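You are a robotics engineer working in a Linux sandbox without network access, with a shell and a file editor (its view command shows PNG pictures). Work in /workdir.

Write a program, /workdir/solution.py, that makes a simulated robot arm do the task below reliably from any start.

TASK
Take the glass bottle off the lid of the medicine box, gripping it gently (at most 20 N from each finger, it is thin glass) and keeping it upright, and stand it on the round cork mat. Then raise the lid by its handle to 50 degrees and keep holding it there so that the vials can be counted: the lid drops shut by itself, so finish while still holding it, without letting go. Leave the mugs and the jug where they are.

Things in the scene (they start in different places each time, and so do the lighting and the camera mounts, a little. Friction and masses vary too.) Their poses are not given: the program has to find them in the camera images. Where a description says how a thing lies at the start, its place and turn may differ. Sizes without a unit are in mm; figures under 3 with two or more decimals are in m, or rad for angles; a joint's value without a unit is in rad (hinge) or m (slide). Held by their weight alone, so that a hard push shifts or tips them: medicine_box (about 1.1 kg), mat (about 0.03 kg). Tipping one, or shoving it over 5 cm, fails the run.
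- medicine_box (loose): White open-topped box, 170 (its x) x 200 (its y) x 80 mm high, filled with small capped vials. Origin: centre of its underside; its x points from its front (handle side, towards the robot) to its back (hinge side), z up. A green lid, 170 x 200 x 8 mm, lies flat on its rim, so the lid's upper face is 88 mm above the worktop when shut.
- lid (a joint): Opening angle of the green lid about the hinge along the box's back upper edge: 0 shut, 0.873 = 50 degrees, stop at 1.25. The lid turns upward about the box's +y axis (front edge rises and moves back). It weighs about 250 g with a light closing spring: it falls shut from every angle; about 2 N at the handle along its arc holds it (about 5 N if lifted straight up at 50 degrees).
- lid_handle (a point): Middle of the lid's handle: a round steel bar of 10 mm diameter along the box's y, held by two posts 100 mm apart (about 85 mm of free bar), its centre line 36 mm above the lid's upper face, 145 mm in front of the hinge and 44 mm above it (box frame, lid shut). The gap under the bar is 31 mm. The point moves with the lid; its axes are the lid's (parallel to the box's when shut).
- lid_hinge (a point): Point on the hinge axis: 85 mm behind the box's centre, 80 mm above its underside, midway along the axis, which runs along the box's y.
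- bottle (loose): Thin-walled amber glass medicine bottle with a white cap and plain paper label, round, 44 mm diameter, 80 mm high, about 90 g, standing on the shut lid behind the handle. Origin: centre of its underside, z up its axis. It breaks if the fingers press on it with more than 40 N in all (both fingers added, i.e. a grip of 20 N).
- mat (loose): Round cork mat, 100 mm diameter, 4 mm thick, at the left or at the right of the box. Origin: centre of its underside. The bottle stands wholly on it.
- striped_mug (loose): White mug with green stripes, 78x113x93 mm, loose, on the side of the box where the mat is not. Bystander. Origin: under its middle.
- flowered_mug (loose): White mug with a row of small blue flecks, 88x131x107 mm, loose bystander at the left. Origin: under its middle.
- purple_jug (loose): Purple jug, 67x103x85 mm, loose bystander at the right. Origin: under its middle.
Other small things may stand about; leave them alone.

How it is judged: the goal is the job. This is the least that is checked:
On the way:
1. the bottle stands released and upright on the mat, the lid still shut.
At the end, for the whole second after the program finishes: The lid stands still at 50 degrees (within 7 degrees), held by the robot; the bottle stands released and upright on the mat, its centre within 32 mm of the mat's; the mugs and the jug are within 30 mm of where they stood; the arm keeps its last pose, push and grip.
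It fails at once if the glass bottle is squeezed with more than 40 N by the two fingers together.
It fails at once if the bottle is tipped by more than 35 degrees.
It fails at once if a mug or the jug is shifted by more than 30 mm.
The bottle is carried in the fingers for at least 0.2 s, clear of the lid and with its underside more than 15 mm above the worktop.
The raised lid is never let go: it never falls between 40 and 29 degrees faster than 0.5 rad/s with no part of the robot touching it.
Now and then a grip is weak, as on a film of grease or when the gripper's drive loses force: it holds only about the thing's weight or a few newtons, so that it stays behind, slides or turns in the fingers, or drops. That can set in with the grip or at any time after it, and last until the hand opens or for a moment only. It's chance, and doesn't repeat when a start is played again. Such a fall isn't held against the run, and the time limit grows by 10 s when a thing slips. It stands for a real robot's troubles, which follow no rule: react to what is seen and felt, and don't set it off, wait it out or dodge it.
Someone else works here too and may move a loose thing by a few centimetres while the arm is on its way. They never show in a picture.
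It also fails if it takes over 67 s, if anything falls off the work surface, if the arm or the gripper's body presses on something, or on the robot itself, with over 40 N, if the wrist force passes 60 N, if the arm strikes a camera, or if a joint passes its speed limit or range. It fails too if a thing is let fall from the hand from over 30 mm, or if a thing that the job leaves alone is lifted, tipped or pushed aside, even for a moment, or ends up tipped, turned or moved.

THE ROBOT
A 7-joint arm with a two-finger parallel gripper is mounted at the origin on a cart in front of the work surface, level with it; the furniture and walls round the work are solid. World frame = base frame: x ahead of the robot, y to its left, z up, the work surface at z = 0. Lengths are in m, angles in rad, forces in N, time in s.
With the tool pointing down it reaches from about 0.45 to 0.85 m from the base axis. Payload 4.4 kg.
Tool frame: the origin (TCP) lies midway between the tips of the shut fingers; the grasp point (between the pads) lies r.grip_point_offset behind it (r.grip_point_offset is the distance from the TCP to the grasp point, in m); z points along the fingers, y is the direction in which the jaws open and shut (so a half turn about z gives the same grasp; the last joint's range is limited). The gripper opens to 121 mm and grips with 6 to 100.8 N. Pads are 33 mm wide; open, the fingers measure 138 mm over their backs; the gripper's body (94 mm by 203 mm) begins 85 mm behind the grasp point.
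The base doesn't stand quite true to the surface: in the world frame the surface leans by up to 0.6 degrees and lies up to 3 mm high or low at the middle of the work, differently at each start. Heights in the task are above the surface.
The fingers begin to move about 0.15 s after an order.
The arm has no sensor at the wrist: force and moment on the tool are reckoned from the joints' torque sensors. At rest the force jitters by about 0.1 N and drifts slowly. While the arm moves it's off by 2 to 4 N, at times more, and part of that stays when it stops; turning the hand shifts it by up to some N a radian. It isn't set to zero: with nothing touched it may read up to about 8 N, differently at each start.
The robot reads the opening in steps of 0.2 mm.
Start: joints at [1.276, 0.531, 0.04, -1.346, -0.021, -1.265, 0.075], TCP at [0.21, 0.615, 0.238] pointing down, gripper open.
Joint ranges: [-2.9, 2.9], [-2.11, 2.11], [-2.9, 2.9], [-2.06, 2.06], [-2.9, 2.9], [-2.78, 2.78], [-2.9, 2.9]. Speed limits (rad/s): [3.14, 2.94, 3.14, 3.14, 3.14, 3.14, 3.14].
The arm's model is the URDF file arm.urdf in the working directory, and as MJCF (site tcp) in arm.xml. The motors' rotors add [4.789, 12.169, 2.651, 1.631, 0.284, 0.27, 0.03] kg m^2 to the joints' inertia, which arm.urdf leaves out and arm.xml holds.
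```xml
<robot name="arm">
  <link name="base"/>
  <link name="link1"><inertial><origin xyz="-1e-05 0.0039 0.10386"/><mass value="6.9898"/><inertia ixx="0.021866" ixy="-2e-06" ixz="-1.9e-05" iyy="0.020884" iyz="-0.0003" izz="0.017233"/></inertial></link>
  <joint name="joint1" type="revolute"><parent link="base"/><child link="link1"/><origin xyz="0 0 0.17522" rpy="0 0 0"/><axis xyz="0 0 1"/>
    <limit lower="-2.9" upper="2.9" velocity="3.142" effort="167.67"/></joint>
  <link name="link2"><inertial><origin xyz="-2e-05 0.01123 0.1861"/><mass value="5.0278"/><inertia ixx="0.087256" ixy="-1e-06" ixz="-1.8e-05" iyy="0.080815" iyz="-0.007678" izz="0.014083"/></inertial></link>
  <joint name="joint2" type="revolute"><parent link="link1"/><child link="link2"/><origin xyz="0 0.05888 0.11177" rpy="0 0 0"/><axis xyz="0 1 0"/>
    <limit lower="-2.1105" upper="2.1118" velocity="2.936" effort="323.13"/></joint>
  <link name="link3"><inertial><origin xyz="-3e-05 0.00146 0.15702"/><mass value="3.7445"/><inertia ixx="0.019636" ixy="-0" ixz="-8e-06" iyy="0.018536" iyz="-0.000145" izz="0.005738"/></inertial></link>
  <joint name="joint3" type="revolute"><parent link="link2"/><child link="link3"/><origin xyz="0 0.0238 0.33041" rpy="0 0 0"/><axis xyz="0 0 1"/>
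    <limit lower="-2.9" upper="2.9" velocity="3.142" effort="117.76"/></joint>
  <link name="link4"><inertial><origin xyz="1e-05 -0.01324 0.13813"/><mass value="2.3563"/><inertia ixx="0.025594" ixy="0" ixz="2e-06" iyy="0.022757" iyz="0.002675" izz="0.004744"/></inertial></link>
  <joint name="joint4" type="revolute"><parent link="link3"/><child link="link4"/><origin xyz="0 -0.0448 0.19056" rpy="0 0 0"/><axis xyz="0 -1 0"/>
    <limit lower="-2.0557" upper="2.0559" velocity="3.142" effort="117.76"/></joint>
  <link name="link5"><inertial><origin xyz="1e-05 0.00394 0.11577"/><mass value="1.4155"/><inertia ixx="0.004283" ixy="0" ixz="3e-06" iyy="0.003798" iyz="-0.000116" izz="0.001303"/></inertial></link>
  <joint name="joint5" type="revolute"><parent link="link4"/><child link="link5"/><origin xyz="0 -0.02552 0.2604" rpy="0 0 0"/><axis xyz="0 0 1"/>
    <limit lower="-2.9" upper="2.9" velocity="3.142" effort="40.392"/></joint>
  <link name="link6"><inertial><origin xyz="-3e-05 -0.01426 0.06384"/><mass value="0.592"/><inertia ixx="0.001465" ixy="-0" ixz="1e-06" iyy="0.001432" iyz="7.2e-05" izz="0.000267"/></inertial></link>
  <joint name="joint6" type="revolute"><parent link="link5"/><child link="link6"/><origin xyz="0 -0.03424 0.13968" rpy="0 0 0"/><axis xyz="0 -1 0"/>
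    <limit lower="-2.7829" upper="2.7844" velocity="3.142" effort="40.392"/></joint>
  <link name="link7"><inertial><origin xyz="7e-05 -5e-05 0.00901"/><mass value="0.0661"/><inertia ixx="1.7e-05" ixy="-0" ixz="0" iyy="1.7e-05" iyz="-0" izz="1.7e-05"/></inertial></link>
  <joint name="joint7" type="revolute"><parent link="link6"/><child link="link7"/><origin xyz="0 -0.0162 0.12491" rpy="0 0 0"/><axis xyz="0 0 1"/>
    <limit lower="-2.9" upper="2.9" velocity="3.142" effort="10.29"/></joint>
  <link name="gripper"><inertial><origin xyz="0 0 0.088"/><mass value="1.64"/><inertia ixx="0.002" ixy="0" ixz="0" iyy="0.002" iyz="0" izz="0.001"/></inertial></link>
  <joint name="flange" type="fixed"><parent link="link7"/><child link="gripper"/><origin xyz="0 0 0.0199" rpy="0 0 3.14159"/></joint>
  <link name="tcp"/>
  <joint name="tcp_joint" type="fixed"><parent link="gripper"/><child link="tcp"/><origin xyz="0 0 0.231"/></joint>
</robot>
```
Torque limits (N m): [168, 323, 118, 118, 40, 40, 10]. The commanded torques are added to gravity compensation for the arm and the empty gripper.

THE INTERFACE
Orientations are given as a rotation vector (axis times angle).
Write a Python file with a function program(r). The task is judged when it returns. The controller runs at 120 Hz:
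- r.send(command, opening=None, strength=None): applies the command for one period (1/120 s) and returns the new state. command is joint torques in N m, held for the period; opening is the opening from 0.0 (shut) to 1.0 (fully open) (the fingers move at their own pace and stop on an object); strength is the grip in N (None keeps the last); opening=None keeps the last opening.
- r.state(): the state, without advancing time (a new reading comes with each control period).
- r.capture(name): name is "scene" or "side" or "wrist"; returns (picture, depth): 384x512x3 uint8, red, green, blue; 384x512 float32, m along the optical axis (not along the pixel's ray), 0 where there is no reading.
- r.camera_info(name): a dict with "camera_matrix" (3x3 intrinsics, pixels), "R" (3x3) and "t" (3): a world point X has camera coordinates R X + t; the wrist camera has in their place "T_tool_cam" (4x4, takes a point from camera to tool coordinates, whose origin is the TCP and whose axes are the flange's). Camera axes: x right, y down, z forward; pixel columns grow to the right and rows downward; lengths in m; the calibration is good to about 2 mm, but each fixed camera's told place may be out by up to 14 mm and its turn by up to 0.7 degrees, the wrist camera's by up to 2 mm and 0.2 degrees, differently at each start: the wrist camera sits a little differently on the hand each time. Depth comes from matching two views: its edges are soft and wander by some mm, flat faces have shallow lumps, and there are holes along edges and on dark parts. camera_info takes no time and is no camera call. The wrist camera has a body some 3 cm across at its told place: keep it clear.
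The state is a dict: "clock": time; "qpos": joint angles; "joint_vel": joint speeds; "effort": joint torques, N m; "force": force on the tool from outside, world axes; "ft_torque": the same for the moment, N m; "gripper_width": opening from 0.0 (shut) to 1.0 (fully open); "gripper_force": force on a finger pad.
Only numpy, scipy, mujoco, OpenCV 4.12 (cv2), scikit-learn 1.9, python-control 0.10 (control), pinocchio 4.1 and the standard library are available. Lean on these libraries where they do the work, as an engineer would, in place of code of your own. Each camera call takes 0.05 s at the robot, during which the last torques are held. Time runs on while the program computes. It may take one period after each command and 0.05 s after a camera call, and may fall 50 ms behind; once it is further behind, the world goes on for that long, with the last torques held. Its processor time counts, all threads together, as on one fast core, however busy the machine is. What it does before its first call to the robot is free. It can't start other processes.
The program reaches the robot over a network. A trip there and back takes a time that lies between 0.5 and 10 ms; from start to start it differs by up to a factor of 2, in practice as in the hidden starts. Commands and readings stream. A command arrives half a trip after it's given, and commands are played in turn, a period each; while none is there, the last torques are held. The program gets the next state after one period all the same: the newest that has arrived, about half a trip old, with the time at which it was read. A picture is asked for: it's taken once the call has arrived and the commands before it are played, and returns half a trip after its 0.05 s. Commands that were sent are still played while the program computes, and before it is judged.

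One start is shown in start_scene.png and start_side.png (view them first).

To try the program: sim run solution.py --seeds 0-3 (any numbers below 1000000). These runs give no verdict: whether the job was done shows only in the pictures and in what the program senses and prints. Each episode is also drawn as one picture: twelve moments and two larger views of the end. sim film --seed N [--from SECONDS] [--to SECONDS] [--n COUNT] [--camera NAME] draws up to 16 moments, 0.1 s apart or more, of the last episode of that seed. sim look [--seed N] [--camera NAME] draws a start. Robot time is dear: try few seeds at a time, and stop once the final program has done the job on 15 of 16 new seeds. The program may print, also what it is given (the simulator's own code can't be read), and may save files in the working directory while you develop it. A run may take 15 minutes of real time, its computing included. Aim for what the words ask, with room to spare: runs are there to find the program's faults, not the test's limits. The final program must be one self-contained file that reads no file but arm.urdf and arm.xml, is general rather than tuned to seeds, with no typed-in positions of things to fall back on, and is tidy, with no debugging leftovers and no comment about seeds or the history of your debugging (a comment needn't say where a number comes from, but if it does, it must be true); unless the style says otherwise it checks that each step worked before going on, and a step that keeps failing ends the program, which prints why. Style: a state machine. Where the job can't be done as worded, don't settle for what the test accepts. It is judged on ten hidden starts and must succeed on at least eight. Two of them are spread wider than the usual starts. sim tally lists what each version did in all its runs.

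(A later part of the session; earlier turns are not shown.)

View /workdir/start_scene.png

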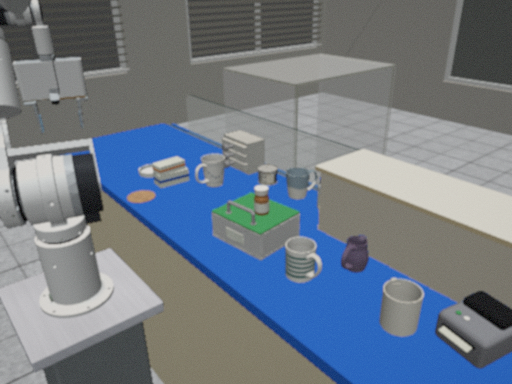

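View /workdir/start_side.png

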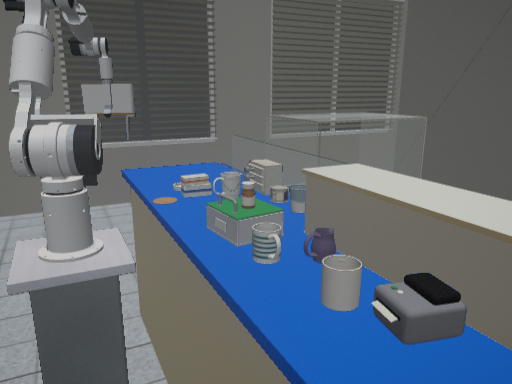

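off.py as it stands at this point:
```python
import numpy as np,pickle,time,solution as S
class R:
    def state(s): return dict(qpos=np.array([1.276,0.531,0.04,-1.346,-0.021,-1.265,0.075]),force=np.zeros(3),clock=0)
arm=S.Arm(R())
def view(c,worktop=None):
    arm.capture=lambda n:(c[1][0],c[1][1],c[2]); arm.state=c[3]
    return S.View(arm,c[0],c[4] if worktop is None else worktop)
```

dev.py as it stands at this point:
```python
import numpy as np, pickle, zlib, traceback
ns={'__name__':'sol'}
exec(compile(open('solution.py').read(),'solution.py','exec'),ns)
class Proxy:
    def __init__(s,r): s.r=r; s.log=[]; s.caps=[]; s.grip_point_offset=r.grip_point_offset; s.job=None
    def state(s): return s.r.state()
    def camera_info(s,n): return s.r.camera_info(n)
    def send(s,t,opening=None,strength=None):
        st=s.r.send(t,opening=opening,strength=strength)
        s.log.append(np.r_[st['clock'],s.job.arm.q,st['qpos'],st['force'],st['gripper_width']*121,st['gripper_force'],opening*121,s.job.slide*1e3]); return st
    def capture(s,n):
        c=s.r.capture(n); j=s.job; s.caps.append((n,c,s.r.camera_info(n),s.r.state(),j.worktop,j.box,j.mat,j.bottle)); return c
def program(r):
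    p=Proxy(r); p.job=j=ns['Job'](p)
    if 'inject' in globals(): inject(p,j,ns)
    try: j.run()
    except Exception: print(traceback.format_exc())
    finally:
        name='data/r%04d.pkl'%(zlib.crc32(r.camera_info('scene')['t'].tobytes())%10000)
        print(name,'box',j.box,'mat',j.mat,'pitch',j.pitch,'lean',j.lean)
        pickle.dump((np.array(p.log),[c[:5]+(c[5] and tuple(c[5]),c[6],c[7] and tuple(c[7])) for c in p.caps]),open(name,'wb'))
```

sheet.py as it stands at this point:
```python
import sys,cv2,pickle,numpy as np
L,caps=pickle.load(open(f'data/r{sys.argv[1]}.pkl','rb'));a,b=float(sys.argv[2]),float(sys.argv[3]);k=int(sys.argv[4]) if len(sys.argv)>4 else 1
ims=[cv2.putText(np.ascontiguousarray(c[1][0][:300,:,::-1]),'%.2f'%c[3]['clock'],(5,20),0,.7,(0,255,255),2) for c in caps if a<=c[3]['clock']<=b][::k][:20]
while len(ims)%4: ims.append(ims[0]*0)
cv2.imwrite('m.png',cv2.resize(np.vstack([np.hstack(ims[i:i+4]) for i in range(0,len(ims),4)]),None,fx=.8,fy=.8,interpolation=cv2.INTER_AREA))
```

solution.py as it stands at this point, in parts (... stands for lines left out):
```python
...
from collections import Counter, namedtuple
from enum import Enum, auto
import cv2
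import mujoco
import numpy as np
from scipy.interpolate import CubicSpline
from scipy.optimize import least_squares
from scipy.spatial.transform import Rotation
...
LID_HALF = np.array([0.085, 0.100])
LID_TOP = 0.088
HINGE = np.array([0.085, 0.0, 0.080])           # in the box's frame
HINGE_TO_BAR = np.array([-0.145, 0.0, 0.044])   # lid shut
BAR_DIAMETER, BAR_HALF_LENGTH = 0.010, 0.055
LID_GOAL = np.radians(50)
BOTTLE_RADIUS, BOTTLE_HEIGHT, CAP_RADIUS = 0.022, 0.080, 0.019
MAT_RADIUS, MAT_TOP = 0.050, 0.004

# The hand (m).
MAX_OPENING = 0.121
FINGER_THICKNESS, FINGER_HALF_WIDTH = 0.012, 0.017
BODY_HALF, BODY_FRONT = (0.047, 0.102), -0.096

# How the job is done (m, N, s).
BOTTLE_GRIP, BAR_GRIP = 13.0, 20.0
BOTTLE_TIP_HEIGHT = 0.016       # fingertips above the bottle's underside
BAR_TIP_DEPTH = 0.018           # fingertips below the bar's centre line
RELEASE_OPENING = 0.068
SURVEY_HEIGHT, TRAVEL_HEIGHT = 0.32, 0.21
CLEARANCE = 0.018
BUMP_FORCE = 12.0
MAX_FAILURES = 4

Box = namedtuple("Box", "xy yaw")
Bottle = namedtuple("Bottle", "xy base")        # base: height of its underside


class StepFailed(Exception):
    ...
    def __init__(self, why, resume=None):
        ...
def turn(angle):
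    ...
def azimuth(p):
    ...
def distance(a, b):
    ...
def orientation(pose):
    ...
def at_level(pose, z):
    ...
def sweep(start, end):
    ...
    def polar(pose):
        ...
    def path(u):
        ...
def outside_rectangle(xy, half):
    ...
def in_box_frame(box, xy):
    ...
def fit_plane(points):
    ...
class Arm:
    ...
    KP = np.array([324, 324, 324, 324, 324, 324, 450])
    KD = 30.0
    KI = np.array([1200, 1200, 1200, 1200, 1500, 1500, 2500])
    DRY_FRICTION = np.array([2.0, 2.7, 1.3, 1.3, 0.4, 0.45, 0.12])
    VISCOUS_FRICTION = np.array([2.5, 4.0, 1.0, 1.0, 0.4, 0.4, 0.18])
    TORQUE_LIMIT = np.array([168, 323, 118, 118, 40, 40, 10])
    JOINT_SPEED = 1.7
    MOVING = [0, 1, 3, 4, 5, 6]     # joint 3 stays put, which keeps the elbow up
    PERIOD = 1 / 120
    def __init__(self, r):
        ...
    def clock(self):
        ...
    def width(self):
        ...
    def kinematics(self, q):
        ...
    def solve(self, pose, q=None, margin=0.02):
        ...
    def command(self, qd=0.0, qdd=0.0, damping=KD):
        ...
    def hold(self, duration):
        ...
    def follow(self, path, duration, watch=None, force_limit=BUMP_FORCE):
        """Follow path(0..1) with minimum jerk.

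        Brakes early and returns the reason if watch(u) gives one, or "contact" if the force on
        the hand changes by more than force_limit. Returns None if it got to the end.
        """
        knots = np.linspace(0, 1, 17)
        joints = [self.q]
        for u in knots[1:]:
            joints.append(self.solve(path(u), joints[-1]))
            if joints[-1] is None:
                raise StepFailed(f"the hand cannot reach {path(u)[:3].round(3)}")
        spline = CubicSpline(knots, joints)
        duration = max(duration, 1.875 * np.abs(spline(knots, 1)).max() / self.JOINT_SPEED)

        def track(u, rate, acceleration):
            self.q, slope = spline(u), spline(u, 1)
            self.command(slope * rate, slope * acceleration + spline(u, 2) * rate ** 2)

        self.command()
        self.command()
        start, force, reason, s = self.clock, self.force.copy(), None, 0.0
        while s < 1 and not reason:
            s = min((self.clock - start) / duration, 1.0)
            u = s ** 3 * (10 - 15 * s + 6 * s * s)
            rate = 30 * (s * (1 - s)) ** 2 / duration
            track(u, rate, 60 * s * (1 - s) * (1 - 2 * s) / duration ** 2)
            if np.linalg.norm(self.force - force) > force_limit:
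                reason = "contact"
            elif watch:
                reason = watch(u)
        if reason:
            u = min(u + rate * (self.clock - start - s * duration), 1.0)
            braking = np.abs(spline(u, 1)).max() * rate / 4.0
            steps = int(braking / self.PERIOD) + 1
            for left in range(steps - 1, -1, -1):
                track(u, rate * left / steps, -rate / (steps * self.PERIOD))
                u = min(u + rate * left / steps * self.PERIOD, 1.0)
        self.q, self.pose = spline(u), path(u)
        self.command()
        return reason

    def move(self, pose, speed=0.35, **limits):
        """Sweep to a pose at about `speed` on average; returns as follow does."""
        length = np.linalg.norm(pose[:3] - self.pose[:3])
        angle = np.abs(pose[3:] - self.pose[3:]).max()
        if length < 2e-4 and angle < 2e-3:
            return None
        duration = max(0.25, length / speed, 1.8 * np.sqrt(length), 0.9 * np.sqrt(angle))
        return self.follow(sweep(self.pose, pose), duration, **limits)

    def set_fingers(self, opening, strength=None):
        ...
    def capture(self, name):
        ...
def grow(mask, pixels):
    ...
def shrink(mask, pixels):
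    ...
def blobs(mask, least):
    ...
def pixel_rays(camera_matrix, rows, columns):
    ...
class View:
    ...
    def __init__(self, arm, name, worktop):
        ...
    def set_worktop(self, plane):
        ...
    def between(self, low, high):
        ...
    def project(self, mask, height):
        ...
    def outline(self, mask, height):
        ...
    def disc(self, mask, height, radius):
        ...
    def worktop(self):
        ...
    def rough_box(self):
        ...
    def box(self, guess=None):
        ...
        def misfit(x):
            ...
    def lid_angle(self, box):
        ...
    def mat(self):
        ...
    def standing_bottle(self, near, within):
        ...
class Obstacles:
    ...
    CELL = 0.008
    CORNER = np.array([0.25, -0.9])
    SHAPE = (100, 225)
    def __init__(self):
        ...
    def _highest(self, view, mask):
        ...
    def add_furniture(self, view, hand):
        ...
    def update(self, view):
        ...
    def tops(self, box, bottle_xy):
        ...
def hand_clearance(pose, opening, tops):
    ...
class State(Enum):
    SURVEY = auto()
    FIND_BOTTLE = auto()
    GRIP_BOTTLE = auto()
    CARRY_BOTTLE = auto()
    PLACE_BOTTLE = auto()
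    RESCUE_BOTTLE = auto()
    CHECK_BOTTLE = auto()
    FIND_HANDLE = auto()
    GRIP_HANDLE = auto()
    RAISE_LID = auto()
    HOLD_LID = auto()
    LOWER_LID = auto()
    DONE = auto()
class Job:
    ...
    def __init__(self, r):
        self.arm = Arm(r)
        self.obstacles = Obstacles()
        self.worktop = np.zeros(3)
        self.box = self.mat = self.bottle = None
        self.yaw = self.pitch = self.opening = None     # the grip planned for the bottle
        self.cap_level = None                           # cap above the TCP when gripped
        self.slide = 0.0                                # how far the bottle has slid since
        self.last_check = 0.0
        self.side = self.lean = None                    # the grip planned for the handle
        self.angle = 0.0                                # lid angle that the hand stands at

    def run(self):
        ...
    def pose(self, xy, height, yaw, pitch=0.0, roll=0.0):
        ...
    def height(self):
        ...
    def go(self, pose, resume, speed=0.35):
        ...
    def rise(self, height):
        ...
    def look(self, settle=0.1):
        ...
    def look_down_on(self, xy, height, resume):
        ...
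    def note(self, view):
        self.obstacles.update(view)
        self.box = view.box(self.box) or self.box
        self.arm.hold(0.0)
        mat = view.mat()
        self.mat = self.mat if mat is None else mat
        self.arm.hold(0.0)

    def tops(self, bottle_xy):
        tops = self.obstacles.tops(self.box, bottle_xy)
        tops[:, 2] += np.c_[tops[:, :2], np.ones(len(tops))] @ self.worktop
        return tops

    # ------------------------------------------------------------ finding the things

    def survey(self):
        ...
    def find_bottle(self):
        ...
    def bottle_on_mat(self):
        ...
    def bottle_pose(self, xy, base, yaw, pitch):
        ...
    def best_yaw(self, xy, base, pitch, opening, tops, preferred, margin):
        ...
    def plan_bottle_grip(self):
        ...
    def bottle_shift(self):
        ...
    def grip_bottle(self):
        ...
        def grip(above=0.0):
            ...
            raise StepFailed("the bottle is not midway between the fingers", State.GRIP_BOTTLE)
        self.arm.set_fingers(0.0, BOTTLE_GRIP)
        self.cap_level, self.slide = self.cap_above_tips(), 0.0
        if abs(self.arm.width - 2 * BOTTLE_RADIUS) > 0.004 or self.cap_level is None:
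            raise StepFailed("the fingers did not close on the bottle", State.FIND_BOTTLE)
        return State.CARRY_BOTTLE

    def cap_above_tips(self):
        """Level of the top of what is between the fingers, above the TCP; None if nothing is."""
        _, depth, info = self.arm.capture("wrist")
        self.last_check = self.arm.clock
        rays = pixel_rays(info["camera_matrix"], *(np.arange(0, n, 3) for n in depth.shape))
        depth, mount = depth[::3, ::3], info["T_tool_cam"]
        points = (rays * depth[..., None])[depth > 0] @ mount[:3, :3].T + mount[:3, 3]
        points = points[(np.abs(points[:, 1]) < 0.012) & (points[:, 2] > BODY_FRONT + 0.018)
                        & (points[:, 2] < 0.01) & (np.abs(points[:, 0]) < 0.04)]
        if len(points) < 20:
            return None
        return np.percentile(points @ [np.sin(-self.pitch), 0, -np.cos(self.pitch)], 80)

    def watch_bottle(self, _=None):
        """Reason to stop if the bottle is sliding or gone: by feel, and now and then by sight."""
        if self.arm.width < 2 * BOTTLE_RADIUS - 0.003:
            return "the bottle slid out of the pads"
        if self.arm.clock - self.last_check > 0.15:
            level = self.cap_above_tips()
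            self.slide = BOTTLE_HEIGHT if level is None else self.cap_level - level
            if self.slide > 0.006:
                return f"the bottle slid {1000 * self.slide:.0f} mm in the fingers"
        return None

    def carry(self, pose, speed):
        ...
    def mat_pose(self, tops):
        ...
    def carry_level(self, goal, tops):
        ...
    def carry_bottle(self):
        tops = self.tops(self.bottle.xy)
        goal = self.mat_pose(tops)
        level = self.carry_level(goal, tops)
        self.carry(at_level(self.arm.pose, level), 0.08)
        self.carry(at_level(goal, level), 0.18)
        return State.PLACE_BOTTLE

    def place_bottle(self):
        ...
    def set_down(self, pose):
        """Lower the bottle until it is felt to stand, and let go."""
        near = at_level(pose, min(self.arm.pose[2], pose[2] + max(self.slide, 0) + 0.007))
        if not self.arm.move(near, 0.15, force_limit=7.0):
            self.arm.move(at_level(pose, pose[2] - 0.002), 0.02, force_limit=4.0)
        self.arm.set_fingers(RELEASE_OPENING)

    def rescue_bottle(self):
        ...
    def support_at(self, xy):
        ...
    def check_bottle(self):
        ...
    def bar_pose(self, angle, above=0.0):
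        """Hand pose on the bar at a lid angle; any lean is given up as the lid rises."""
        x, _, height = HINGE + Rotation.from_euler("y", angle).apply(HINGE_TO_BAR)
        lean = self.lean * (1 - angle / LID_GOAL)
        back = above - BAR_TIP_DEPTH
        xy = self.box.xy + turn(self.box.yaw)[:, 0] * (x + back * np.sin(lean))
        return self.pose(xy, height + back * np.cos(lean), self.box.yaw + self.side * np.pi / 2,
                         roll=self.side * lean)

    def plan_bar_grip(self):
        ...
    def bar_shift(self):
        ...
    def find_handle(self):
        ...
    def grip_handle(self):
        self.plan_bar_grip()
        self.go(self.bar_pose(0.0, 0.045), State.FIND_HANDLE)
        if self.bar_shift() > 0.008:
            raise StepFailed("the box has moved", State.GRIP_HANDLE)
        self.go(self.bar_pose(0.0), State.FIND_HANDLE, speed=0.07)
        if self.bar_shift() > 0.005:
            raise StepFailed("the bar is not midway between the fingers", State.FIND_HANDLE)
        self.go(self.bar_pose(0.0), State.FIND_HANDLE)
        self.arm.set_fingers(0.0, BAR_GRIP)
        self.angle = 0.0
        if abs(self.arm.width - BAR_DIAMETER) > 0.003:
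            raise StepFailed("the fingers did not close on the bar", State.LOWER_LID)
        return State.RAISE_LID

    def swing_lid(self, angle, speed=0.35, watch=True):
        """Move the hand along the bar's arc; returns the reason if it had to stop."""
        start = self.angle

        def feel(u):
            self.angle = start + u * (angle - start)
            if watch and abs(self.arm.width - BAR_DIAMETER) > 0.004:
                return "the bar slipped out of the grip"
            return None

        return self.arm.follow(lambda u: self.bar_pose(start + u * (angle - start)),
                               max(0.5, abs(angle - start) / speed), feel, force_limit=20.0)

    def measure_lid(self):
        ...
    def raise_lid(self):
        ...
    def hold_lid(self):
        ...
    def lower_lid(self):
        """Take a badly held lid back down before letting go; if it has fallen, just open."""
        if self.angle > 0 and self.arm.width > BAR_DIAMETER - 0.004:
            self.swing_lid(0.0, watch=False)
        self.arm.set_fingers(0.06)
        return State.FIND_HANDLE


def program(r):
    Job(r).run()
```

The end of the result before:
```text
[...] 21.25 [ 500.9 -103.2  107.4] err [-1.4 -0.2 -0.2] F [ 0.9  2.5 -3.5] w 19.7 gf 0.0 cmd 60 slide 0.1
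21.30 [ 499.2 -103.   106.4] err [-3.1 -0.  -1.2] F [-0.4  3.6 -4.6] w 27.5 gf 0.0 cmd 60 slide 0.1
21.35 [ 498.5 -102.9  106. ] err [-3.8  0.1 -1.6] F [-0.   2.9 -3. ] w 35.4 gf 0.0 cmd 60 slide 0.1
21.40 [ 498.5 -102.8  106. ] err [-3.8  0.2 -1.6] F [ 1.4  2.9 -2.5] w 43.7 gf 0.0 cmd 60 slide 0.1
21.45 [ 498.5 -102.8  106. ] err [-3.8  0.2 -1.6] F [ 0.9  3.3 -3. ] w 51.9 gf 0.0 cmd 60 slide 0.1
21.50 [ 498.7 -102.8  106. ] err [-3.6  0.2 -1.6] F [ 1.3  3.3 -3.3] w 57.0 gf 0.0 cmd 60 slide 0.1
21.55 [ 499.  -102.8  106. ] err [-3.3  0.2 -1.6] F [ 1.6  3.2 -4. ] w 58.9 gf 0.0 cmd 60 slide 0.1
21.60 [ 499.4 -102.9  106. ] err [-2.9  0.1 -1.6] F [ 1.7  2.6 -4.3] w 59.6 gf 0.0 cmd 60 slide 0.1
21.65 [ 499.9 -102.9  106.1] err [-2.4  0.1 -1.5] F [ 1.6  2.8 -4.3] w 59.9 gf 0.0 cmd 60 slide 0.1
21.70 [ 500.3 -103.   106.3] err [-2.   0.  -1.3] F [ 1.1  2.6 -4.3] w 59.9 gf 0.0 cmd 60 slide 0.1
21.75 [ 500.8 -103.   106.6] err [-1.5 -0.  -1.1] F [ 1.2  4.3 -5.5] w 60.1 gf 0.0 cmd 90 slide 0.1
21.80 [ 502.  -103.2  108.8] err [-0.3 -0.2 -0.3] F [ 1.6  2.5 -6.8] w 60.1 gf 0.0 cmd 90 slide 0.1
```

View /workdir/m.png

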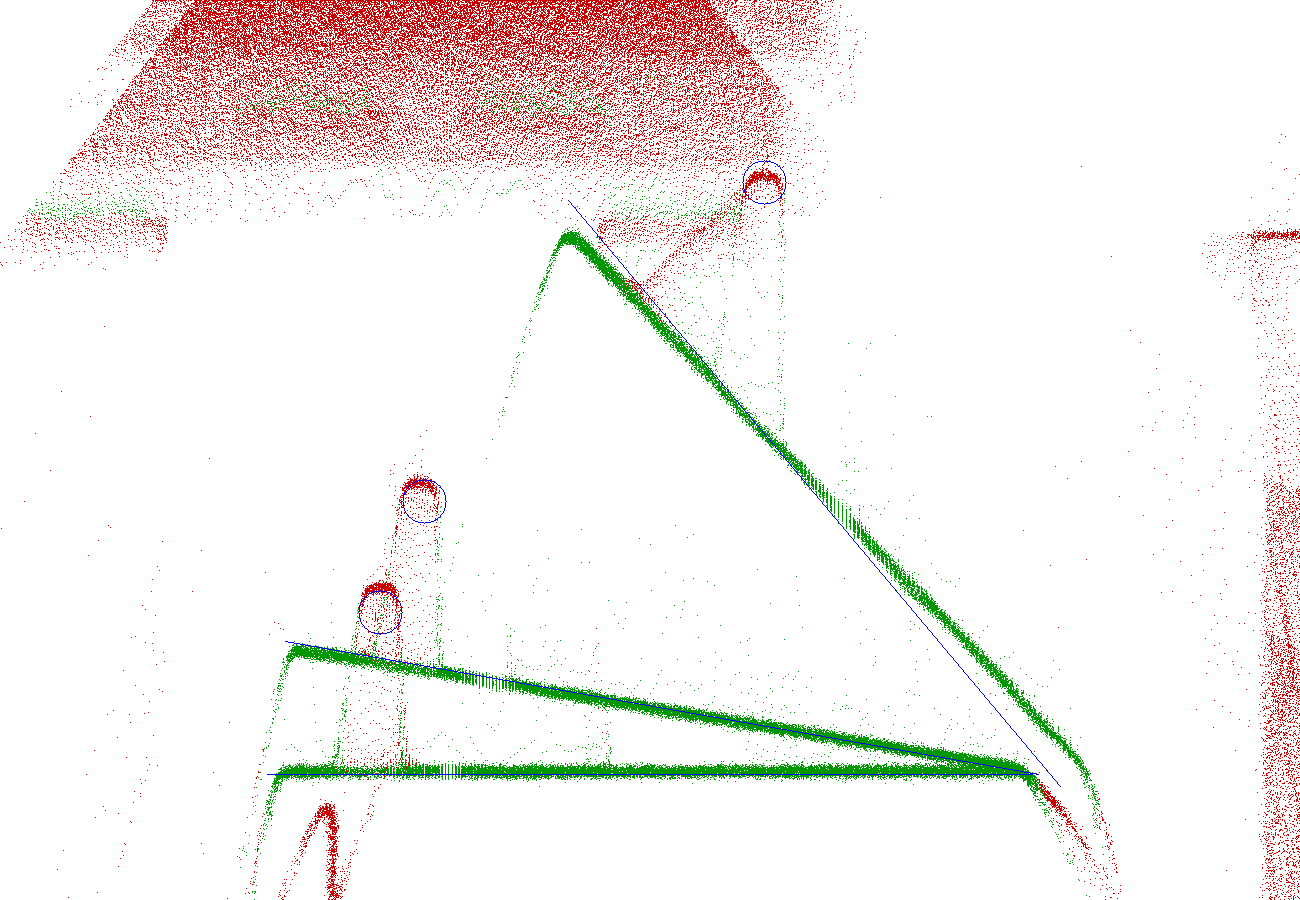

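```bash
cd /workdir; python3 - <<'E'
s=open('solution.py').read()
def rep(a,b):
    global s
    assert s.count(a)==1,(s.count(a),a)
    s=s.replace(a,b)
rep("BOTTLE_GRIP, BAR_GRIP = 13.0, 20.0","BOTTLE_GRIP, BAR_GRIP = 14.0, 14.0")
rep("""the hand changes by more than force_limit. Returns None if it got to the end.""","""the hand departs by more than force_limit from its drifting mean. Else returns None.""")
rep("""            if np.linalg.norm(self.force - force) > force_limit:""","""            force += (self.force - force) * self.PERIOD / 0.5
            if np.linalg.norm(self.force - force) > force_limit:""")
rep("BUMP_FORCE = 12.0","BUMP_FORCE = 10.0")
rep("duration = max(0.25, length / speed, 1.8 * np.sqrt(length), 0.9 * np.sqrt(angle))","duration = max(0.25, length / speed, 2.3 * np.sqrt(length), 1.0 * np.sqrt(angle))")
rep("""self.arm.move(at_level(pose, pose[2] - 0.002), 0.02, force_limit=4.0)""","""self.arm.move(at_level(pose, pose[2] - 0.001), 0.02, force_limit=5.0)""")
rep("max(self.slide, 0) + 0.007","max(self.slide, 0) + 0.005")
rep("self.carry(at_level(goal, level), 0.18)","self.carry(at_level(goal, level), 0.15)")
a=s.index("    def cap_above_tips"); b=s.index("    def watch_bottle")
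s=s[:a]+'''    def cap_above_tips(self):
        """Level of the top of the bottle in the hand above the TCP; None if it is not there."""
        points = self.between_fingers(0.012)
        if len(points) < 40:
            return None
        return np.percentile(points @ [-np.sin(self.pitch), 0, -np.cos(self.pitch)], 80)

'''+s[b:]
rep('''    def tops(self, bottle_xy):
''','''    def between_fingers(self, half_width):
        """A quick look at the gap between the fingers: the points there, in the tool's frame."""
        _, depth, info = self.arm.capture("wrist")
        self.last_check = self.arm.clock
        rays = pixel_rays(info["camera_matrix"], *(np.arange(0, n, 2) for n in depth.shape))
        depth, mount = depth[::2, ::2], info["T_tool_cam"]
        points = (rays * depth[..., None])[depth > 0] @ mount[:3, :3].T + mount[:3, 3]
        x, y, z = points.T
        return points[(np.abs(x) < 0.04) & (np.abs(y) < half_width)
                      & (z > BODY_FRONT + 0.018) & (z < 0.005)]

    def tops(self, bottle_xy):
''')
rep('''        """Hand pose on the bar at a lid angle; any lean is given up as the lid rises."""
''','''        """Hand pose on the bar at a lid angle; any lean is given up as the lid rises.

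        The bar turns between the pads and so rolls towards the tips; the hand makes up for that.
        """
''')
rep("back = above - BAR_TIP_DEPTH\n","back = above - BAR_TIP_DEPTH + (angle + self.lean - lean) * BAR_DIAMETER / 2\n")
a=s.index("    def swing_lid"); b=s.index("def program")
s=s[:a]+'''    def watch_bar(self):
        """Reason to stop if the bar is sliding or gone: by feel, and now and then by sight."""
        if abs(self.arm.width - BAR_DIAMETER) > 0.004:
            return "the bar slipped out of the grip"
        if self.arm.clock - self.last_check > 0.2:
            points = self.between_fingers(0.003)
            points = points[points[:, 0] > FINGER_HALF_WIDTH + 0.004]
            depth = -np.median(points[:, 2]) - BAR_DIAMETER / 2 if len(points) > 10 else 0.0
            self.slide = BAR_TIP_DEPTH - self.angle * BAR_DIAMETER / 2 - depth
            if self.slide > 0.006:
                return f"the bar slid {1000 * self.slide:.0f} mm in the fingers"
        return None

    def swing_lid(self, angle, watch=None):
        """Move the hand along the bar's arc; returns the reason if it had to stop."""
        start = self.angle

        def on_the_way(u):
            self.angle = start + u * (angle - start)
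            return watch and watch()

        return self.arm.follow(lambda u: self.bar_pose(start + u * (angle - start)),
                               max(0.6, 3.2 * np.sqrt(abs(angle - start))), on_the_way)

    def raise_lid(self):
        reason = self.swing_lid(LID_GOAL, self.watch_bar)
        if reason:
            raise StepFailed(reason, State.LOWER_LID)
        return State.HOLD_LID

    def hold_lid(self):
        """See that the lid stands still at the goal, and that the bar stays in the fingers."""
        seen = []
        for _ in range(2):
            seen.append(self.look(0.3).lid_angle(self.box))
            reason = self.watch_bar()
            if reason or seen[-1] is None:
                raise StepFailed(reason or "the lid is not in sight", State.LOWER_LID)
        error = seen[1] - LID_GOAL
        print(f"         lid at {np.degrees(seen[1]):.1f} degrees")
        if abs(error) > np.radians(12) or abs(seen[1] - seen[0]) > np.radians(1):
            raise StepFailed("the lid does not stay with the hand", State.LOWER_LID)
        if abs(error) > np.radians(2):
            reason = self.swing_lid(self.angle - error, self.watch_bar)
            if reason:
                raise StepFailed(reason, State.LOWER_LID)
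            raise StepFailed("the lid's angle needed trimming", State.HOLD_LID)
        return State.DONE

    def lower_lid(self):
        """Take a badly held lid back down before letting go; if it has fallen, just open."""
        nearly_shut = (0.004 + np.clip(self.slide, 0, BAR_TIP_DEPTH)) / np.linalg.norm(HINGE_TO_BAR)
        if self.angle > nearly_shut and self.arm.width > BAR_DIAMETER - 0.004:
            self.swing_lid(nearly_shut)
        self.arm.set_fingers(0.06)
        return State.FIND_HANDLE


'''+s[b:]
rep("        self.angle = 0.0\n        if abs","        self.angle = self.slide = 0.0\n        if abs")
open('solution.py','w').write(s)
E
sim run dev.py --seeds 1-4
```

```text
seed 1: stopped at 23.58 s: the program stopped with an error, or used up its computing time (23.58 s)
  peaks (forces smoothed over 0.04 s; joint_speed as a share of its limit): {'wrist_N': 11.82, 'joint_speed': 0.53}
  printed:
    Traceback (most recent call last):
      File "/workdir/dev.py", line 21, in program
        pickle.dump((np.array(p.log),[c[:5]+(c[5] and tuple(c[5]),c[6],c[7] and tuple(c[7])) for c in p.caps]),open(name,'wb'))
        ~~~~~~~~~~~^^^^^^^^^^^^^^^^^^^^^^^^^^^^^^^^^^^^^^^^^^^^^^^^^^^^^^^^^^^^^^^^^^^^^^^^^^^^^^^^^^^^^^^^^^^^^^^^^^^^^^^^^^^^
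    OSError: [Errno 27] File too large
      0.0 s  SURVEY
      5.4 s  GRIP_BOTTLE
      8.3 s  CARRY_BOTTLE
     12.0 s  PLACE_BOTTLE
     14.0 s  CHECK_BOTTLE
             bottle 2 mm from the mat's centre
     15.1 s  FIND_HANDLE
     16.9 s  GRIP_HANDLE
     19.7 s  RAISE_LID
     22.7 s  HOLD_LID
             lid at 49.6 degrees
     23.6 s  DONE
    data/r0193.pkl box Box(xy=array([0.49833489, 0.17741824]), yaw=np.float64(0.5600338531114133)) mat [ 0.37021343 -0.27082897] pitch 0.17453292519943295 lean 0.0
seed 2: stopped at 21.57 s: the program stopped with an error, or used up its computing time (21.57 s)
  peaks (forces smoothed over 0.04 s; joint_speed as a share of its limit): {'wrist_N': 10.79, 'joint_speed': 0.51}; upsets: ['mat was moved 19 mm at 7.3 s']
  printed:
    Traceback (most recent call last):
      File "/workdir/dev.py", line 21, in program
        pickle.dump((np.array(p.log),[c[:5]+(c[5] and tuple(c[5]),c[6],c[7] and tuple(c[7])) for c in p.caps]),open(name,'wb'))
        ~~~~~~~~~~~^^^^^^^^^^^^^^^^^^^^^^^^^^^^^^^^^^^^^^^^^^^^^^^^^^^^^^^^^^^^^^^^^^^^^^^^^^^^^^^^^^^^^^^^^^^^^^^^^^^^^^^^^^^^
    OSError: [Errno 27] File too large
      0.0 s  SURVEY
      3.1 s  GRIP_BOTTLE
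      5.9 s  CARRY_BOTTLE
      8.3 s  PLACE_BOTTLE
             the mat has moved
      8.4 s  CARRY_BOTTLE
      9.1 s  PLACE_BOTTLE
     11.7 s  CHECK_BOTTLE
             bottle 1 mm from the mat's centre
     12.8 s  FIND_HANDLE
     15.2 s  GRIP_HANDLE
     17.7 s  RAISE_LID
     20.7 s  HOLD_LID
             lid at 49.1 degrees
     21.6 s  DONE
    data/r9829.pkl box Box(xy=array([0.49047439, 0.06148672]), yaw=np.float64(0.03574413414373523)) mat [0.54427512 0.32824092] pitch 0.0 lean 0.17453292519943295
seed 3: stopped at 22.90 s: the program stopped with an error, or used up its computing time (22.9 s)
  peaks (forces smoothed over 0.04 s; joint_speed as a share of its limit): {'wrist_N': 10.18, 'joint_speed': 0.54}; upsets: ['mat was moved 25 mm at 7.0 s']
  printed:
    Traceback (most recent call last):
      File "/workdir/dev.py", line 21, in program
        pickle.dump((np.array(p.log),[c[:5]+(c[5] and tuple(c[5]),c[6],c[7] and tuple(c[7])) for c in p.caps]),open(name,'wb'))
        ~~~~~~~~~~~^^^^^^^^^^^^^^^^^^^^^^^^^^^^^^^^^^^^^^^^^^^^^^^^^^^^^^^^^^^^^^^^^^^^^^^^^^^^^^^^^^^^^^^^^^^^^^^^^^^^^^^^^^^^
    OSError: [Errno 27] File too large
      0.0 s  SURVEY
      5.3 s  GRIP_BOTTLE
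      8.0 s  CARRY_BOTTLE
     10.3 s  PLACE_BOTTLE
             the mat has moved
     10.4 s  CARRY_BOTTLE
     11.2 s  PLACE_BOTTLE
     13.3 s  CHECK_BOTTLE
             bottle 1 mm from the mat's centre
     14.4 s  FIND_HANDLE
     16.2 s  GRIP_HANDLE
     19.0 s  RAISE_LID
     22.1 s  HOLD_LID
             lid at 49.1 degrees
     22.9 s  DONE
    data/r8945.pkl box Box(xy=array([0.60687014, 0.01682414]), yaw=np.float64(-0.07461154477860199)) mat [ 0.5267284  -0.23732111] pitch 0.0 lean 0.0
seed 4: stopped at 21.16 s: the program stopped with an error, or used up its computing time (21.16 s)
  peaks (forces smoothed over 0.04 s; joint_speed as a share of its limit): {'wrist_N': 10.13, 'joint_speed': 0.54}
  printed:
    Traceback (most recent call last):
      File "/workdir/dev.py", line 21, in program
        pickle.dump((np.array(p.log),[c[:5]+(c[5] and tuple(c[5]),c[6],c[7] and tuple(c[7])) for c in p.caps]),open(name,'wb'))
        ~~~~~~~~~~~^^^^^^^^^^^^^^^^^^^^^^^^^^^^^^^^^^^^^^^^^^^^^^^^^^^^^^^^^^^^^^^^^^^^^^^^^^^^^^^^^^^^^^^^^^^^^^^^^^^^^^^^^^^^
    OSError: [Errno 27] File too large
      0.0 s  SURVEY
      3.5 s  GRIP_BOTTLE
      6.2 s  CARRY_BOTTLE
      9.6 s  PLACE_BOTTLE
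     11.8 s  CHECK_BOTTLE
             bottle 1 mm from the mat's centre
     12.9 s  FIND_HANDLE
     14.5 s  GRIP_HANDLE
     17.3 s  RAISE_LID
     20.3 s  HOLD_LID
             lid at 49.6 degrees
     21.2 s  DONE
    data/r6228.pkl box Box(xy=array([ 0.57031536, -0.06377796]), yaw=np.float64(-0.38978753278483835)) mat [0.52281026 0.2919474 ] pitch 0.0 lean 0.0
seed 1 drawn, picture: /workdir/pics/film_7_1.png
seed 2 drawn, picture: /workdir/pics/film_7_2.png
seed 3 drawn, picture: /workdir/pics/film_7_3.png
seed 4 drawn, picture: /workdir/pics/film_7_4.png
4 run
```

```bash
cd /workdir; ls -la data; rm data/r0193.pkl data/r9829.pkl data/r8945.pkl data/r6228.pkl
python3 - <<'E'
s=open('dev.py').read()
a=s.index("        name='data/r")
s=s[:a]+'''        name='data/r%04d'%(zlib.crc32(r.camera_info('scene')['t'].tobytes())%10000)
        print(name,'box',j.box and np.r_[j.box.xy,j.box.yaw].round(3),'mat',j.mat is not None and j.mat.round(3),'pitch',j.pitch,'lean',j.lean)
        caps=[c[:5]+(c[5] and tuple(c[5]),c[6],c[7] and tuple(c[7])) for c in p.caps]
        parts=range(0,len(caps),20)
        pickle.dump((np.array(p.log),len(parts)),open(name+'.pkl','wb'))
        for k,i in enumerate(parts): pickle.dump(caps[i:i+20],open(name+'_%d.pkl'%k,'wb'))
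'''
open('dev.py','w').write(s)
open('off.py','a').write('''
def load(n):
    L,k=pickle.load(open(f'data/r{n}.pkl','rb'))
    return (L,k) if isinstance(k,list) else (L,sum((pickle.load(open(f'data/r{n}_{i}.pkl','rb')) for i in range(k)),[]))
''')
for f in ('lg.py','sheet.py'):
    t=open(f).read().replace("pickle.load(open(f'data/r{sys.argv[1]}.pkl','rb'))","load(sys.argv[1])");open(f,'w').write('from off import load\n'+t)
E
df -h . | tail -1
```

View /workdir/pics/film_7_1.png

View /workdir/pics/film_7_2.png

```text
total 340236
drwxr-xr-x 2 agent agent     4096 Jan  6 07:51 .
drwxr-xr-x 5 agent agent     4096 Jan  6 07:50 ..
-rw-r--r-- 1 agent agent  4130122 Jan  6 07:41 p0.pkl
-rw-r--r-- 1 agent agent 10066813 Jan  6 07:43 p1_491.pkl
-rw-r--r-- 1 agent agent 67108864 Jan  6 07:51 r0193.pkl
-rw-r--r-- 1 agent agent 67108864 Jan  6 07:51 r6228.pkl
-rw-r--r-- 1 agent agent 65756033 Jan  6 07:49 r7232.pkl
-rw-r--r-- 1 agent agent 67108864 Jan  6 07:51 r8945.pkl
-rw-r--r-- 1 agent agent 67108864 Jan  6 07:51 r9829.pkl
/dev/vda        252G  2.7G   79G   4% /
```

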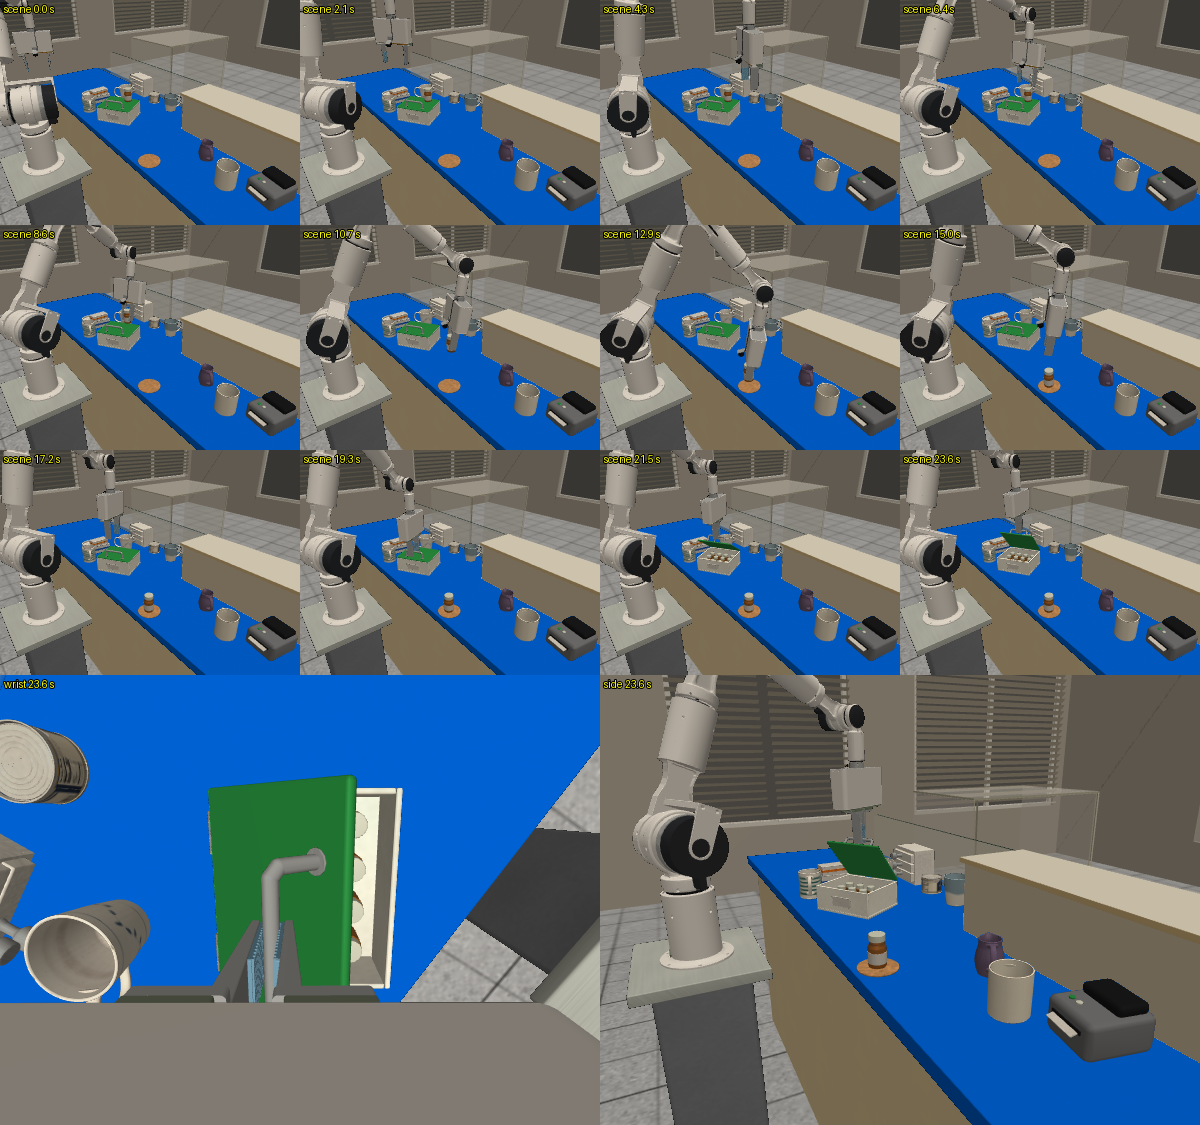

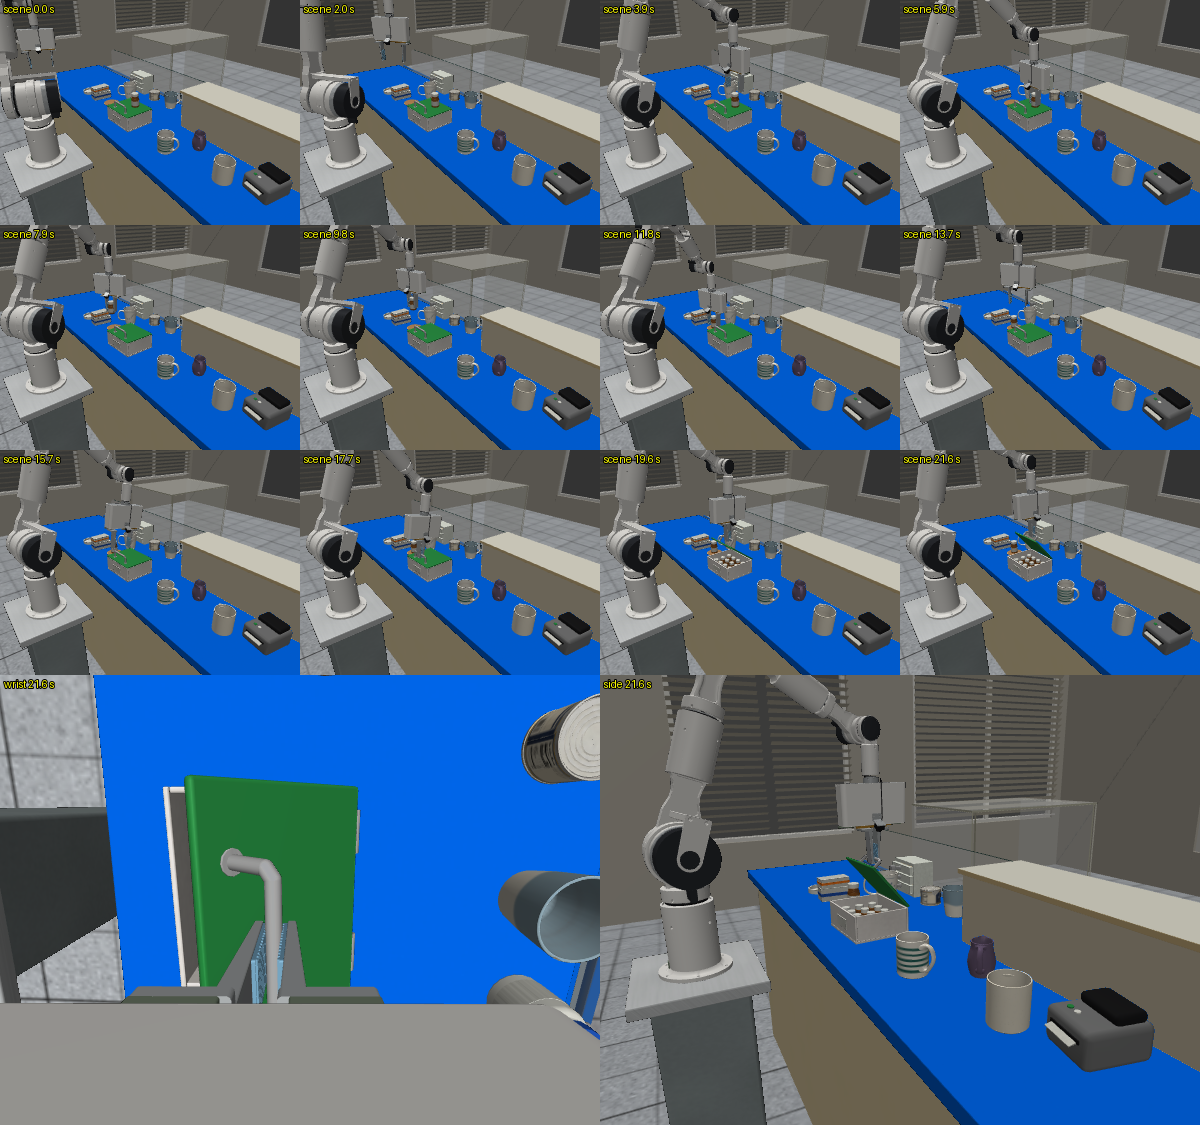

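```bash
cd /workdir; sim run dev.py --seeds 5-10 | grep -v drawn
```

```text
seed 5: ran (11.17 s, 0.1 s of it while the program computed)
  peaks (forces smoothed over 0.04 s; joint_speed as a share of its limit): {'wrist_N': 2.25, 'joint_speed': 0.31}
  printed:
      0.0 s  SURVEY
      3.3 s  GRIP_BOTTLE
             the bottle is not midway between the fingers
      6.3 s  GRIP_BOTTLE
             the bottle has moved
      6.8 s  GRIP_BOTTLE
             the bottle is not midway between the fingers
      9.1 s  GRIP_BOTTLE
    GAVE UP in GRIP_BOTTLE: the bottle has moved
    data/r6668 box [0.529 0.001 0.02 ] mat [0.391 0.234] pitch 0.2617993877991494 lean None
seed 6: ran (23.08 s, 0.06 s of it while the program computed)
  peaks (forces smoothed over 0.04 s; joint_speed as a share of its limit): {'wrist_N': 11.44, 'joint_speed': 0.5}
  printed:
      0.0 s  SURVEY
      5.2 s  GRIP_BOTTLE
      8.0 s  CARRY_BOTTLE
     10.1 s  PLACE_BOTTLE
     12.1 s  CHECK_BOTTLE
             bottle 1 mm from the mat's centre
     13.3 s  FIND_HANDLE
     15.1 s  GRIP_HANDLE
     17.9 s  RAISE_LID
     20.9 s  HOLD_LID
             lid at 49.7 degrees
     21.7 s  DONE
    data/r6371 box [ 0.566 -0.002 -0.195] mat [ 0.46  -0.225] pitch 0.08726646259971647 lean 0.0
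seed 7: ran (21.79 s)
  peaks (forces smoothed over 0.04 s; joint_speed as a share of its limit): {'wrist_N': 10.37, 'joint_speed': 0.45}
  printed:
      0.0 s  SURVEY
      3.3 s  GRIP_BOTTLE
      6.0 s  CARRY_BOTTLE
      8.6 s  PLACE_BOTTLE
     10.8 s  CHECK_BOTTLE
             bottle 1 mm from the mat's centre
     11.9 s  FIND_HANDLE
     14.1 s  GRIP_HANDLE
     16.6 s  RAISE_LID
     19.7 s  HOLD_LID
             lid at 49.0 degrees
     20.5 s  DONE
    data/r0318 box [ 0.615  0.058 -0.194] mat [0.416 0.177] pitch 0.2617993877991494 lean 0.0
seed 8: ran (25.93 s, 0.07 s of it while the program computed)
  peaks (forces smoothed over 0.04 s; joint_speed as a share of its limit): {'wrist_N': 12.58, 'joint_speed': 0.53}; upsets: ['mat was moved 16 mm at 10.8 s']
  printed:
      0.0 s  SURVEY
      5.3 s  GRIP_BOTTLE
      8.1 s  CARRY_BOTTLE
     12.1 s  PLACE_BOTTLE
             the mat has moved
     12.2 s  CARRY_BOTTLE
     12.9 s  PLACE_BOTTLE
     15.0 s  CHECK_BOTTLE
             bottle 2 mm from the mat's centre
     16.1 s  FIND_HANDLE
     17.9 s  GRIP_HANDLE
     20.7 s  RAISE_LID
     23.7 s  HOLD_LID
             lid at 49.5 degrees
     24.6 s  DONE
    data/r4306 box [0.596 0.058 0.262] mat [ 0.388 -0.383] pitch 0.0 lean 0.0
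seed 9: ran (28.74 s)
  peaks (forces smoothed over 0.04 s; joint_speed as a share of its limit): {'wrist_N': 6.37, 'joint_speed': 0.54}; upsets: ['mat was moved 22 mm at 14.2 s']
  printed:
      0.0 s  SURVEY
      5.2 s  GRIP_BOTTLE
      8.2 s  CARRY_BOTTLE
     12.8 s  PLACE_BOTTLE
             the mat has moved
     15.2 s  CARRY_BOTTLE
     16.3 s  PLACE_BOTTLE
     18.1 s  CHECK_BOTTLE
             bottle 1 mm from the mat's centre
     19.2 s  FIND_HANDLE
     20.8 s  GRIP_HANDLE
     23.6 s  RAISE_LID
     26.6 s  HOLD_LID
             lid at 49.9 degrees
     27.4 s  DONE
    data/r8758 box [ 0.627 -0.036  0.421] mat [ 0.525 -0.418] pitch 0.0 lean 0.0
seed 10: ran (13.6 s)
  peaks (forces smoothed over 0.04 s; joint_speed as a share of its limit): {'wrist_N': 2.13, 'joint_speed': 0.37}
  printed:
      0.0 s  SURVEY
      5.2 s  GRIP_BOTTLE
             the bottle is not midway between the fingers
      8.0 s  GRIP_BOTTLE
             the bottle has moved
      8.8 s  GRIP_BOTTLE
             the bottle is not midway between the fingers
     11.3 s  GRIP_BOTTLE
    GAVE UP in GRIP_BOTTLE: the bottle has moved
    data/r2027 box [ 0.568  0.004 -0.45 ] mat [ 0.389 -0.2  ] pitch 0.2617993877991494 lean None
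6 run
```

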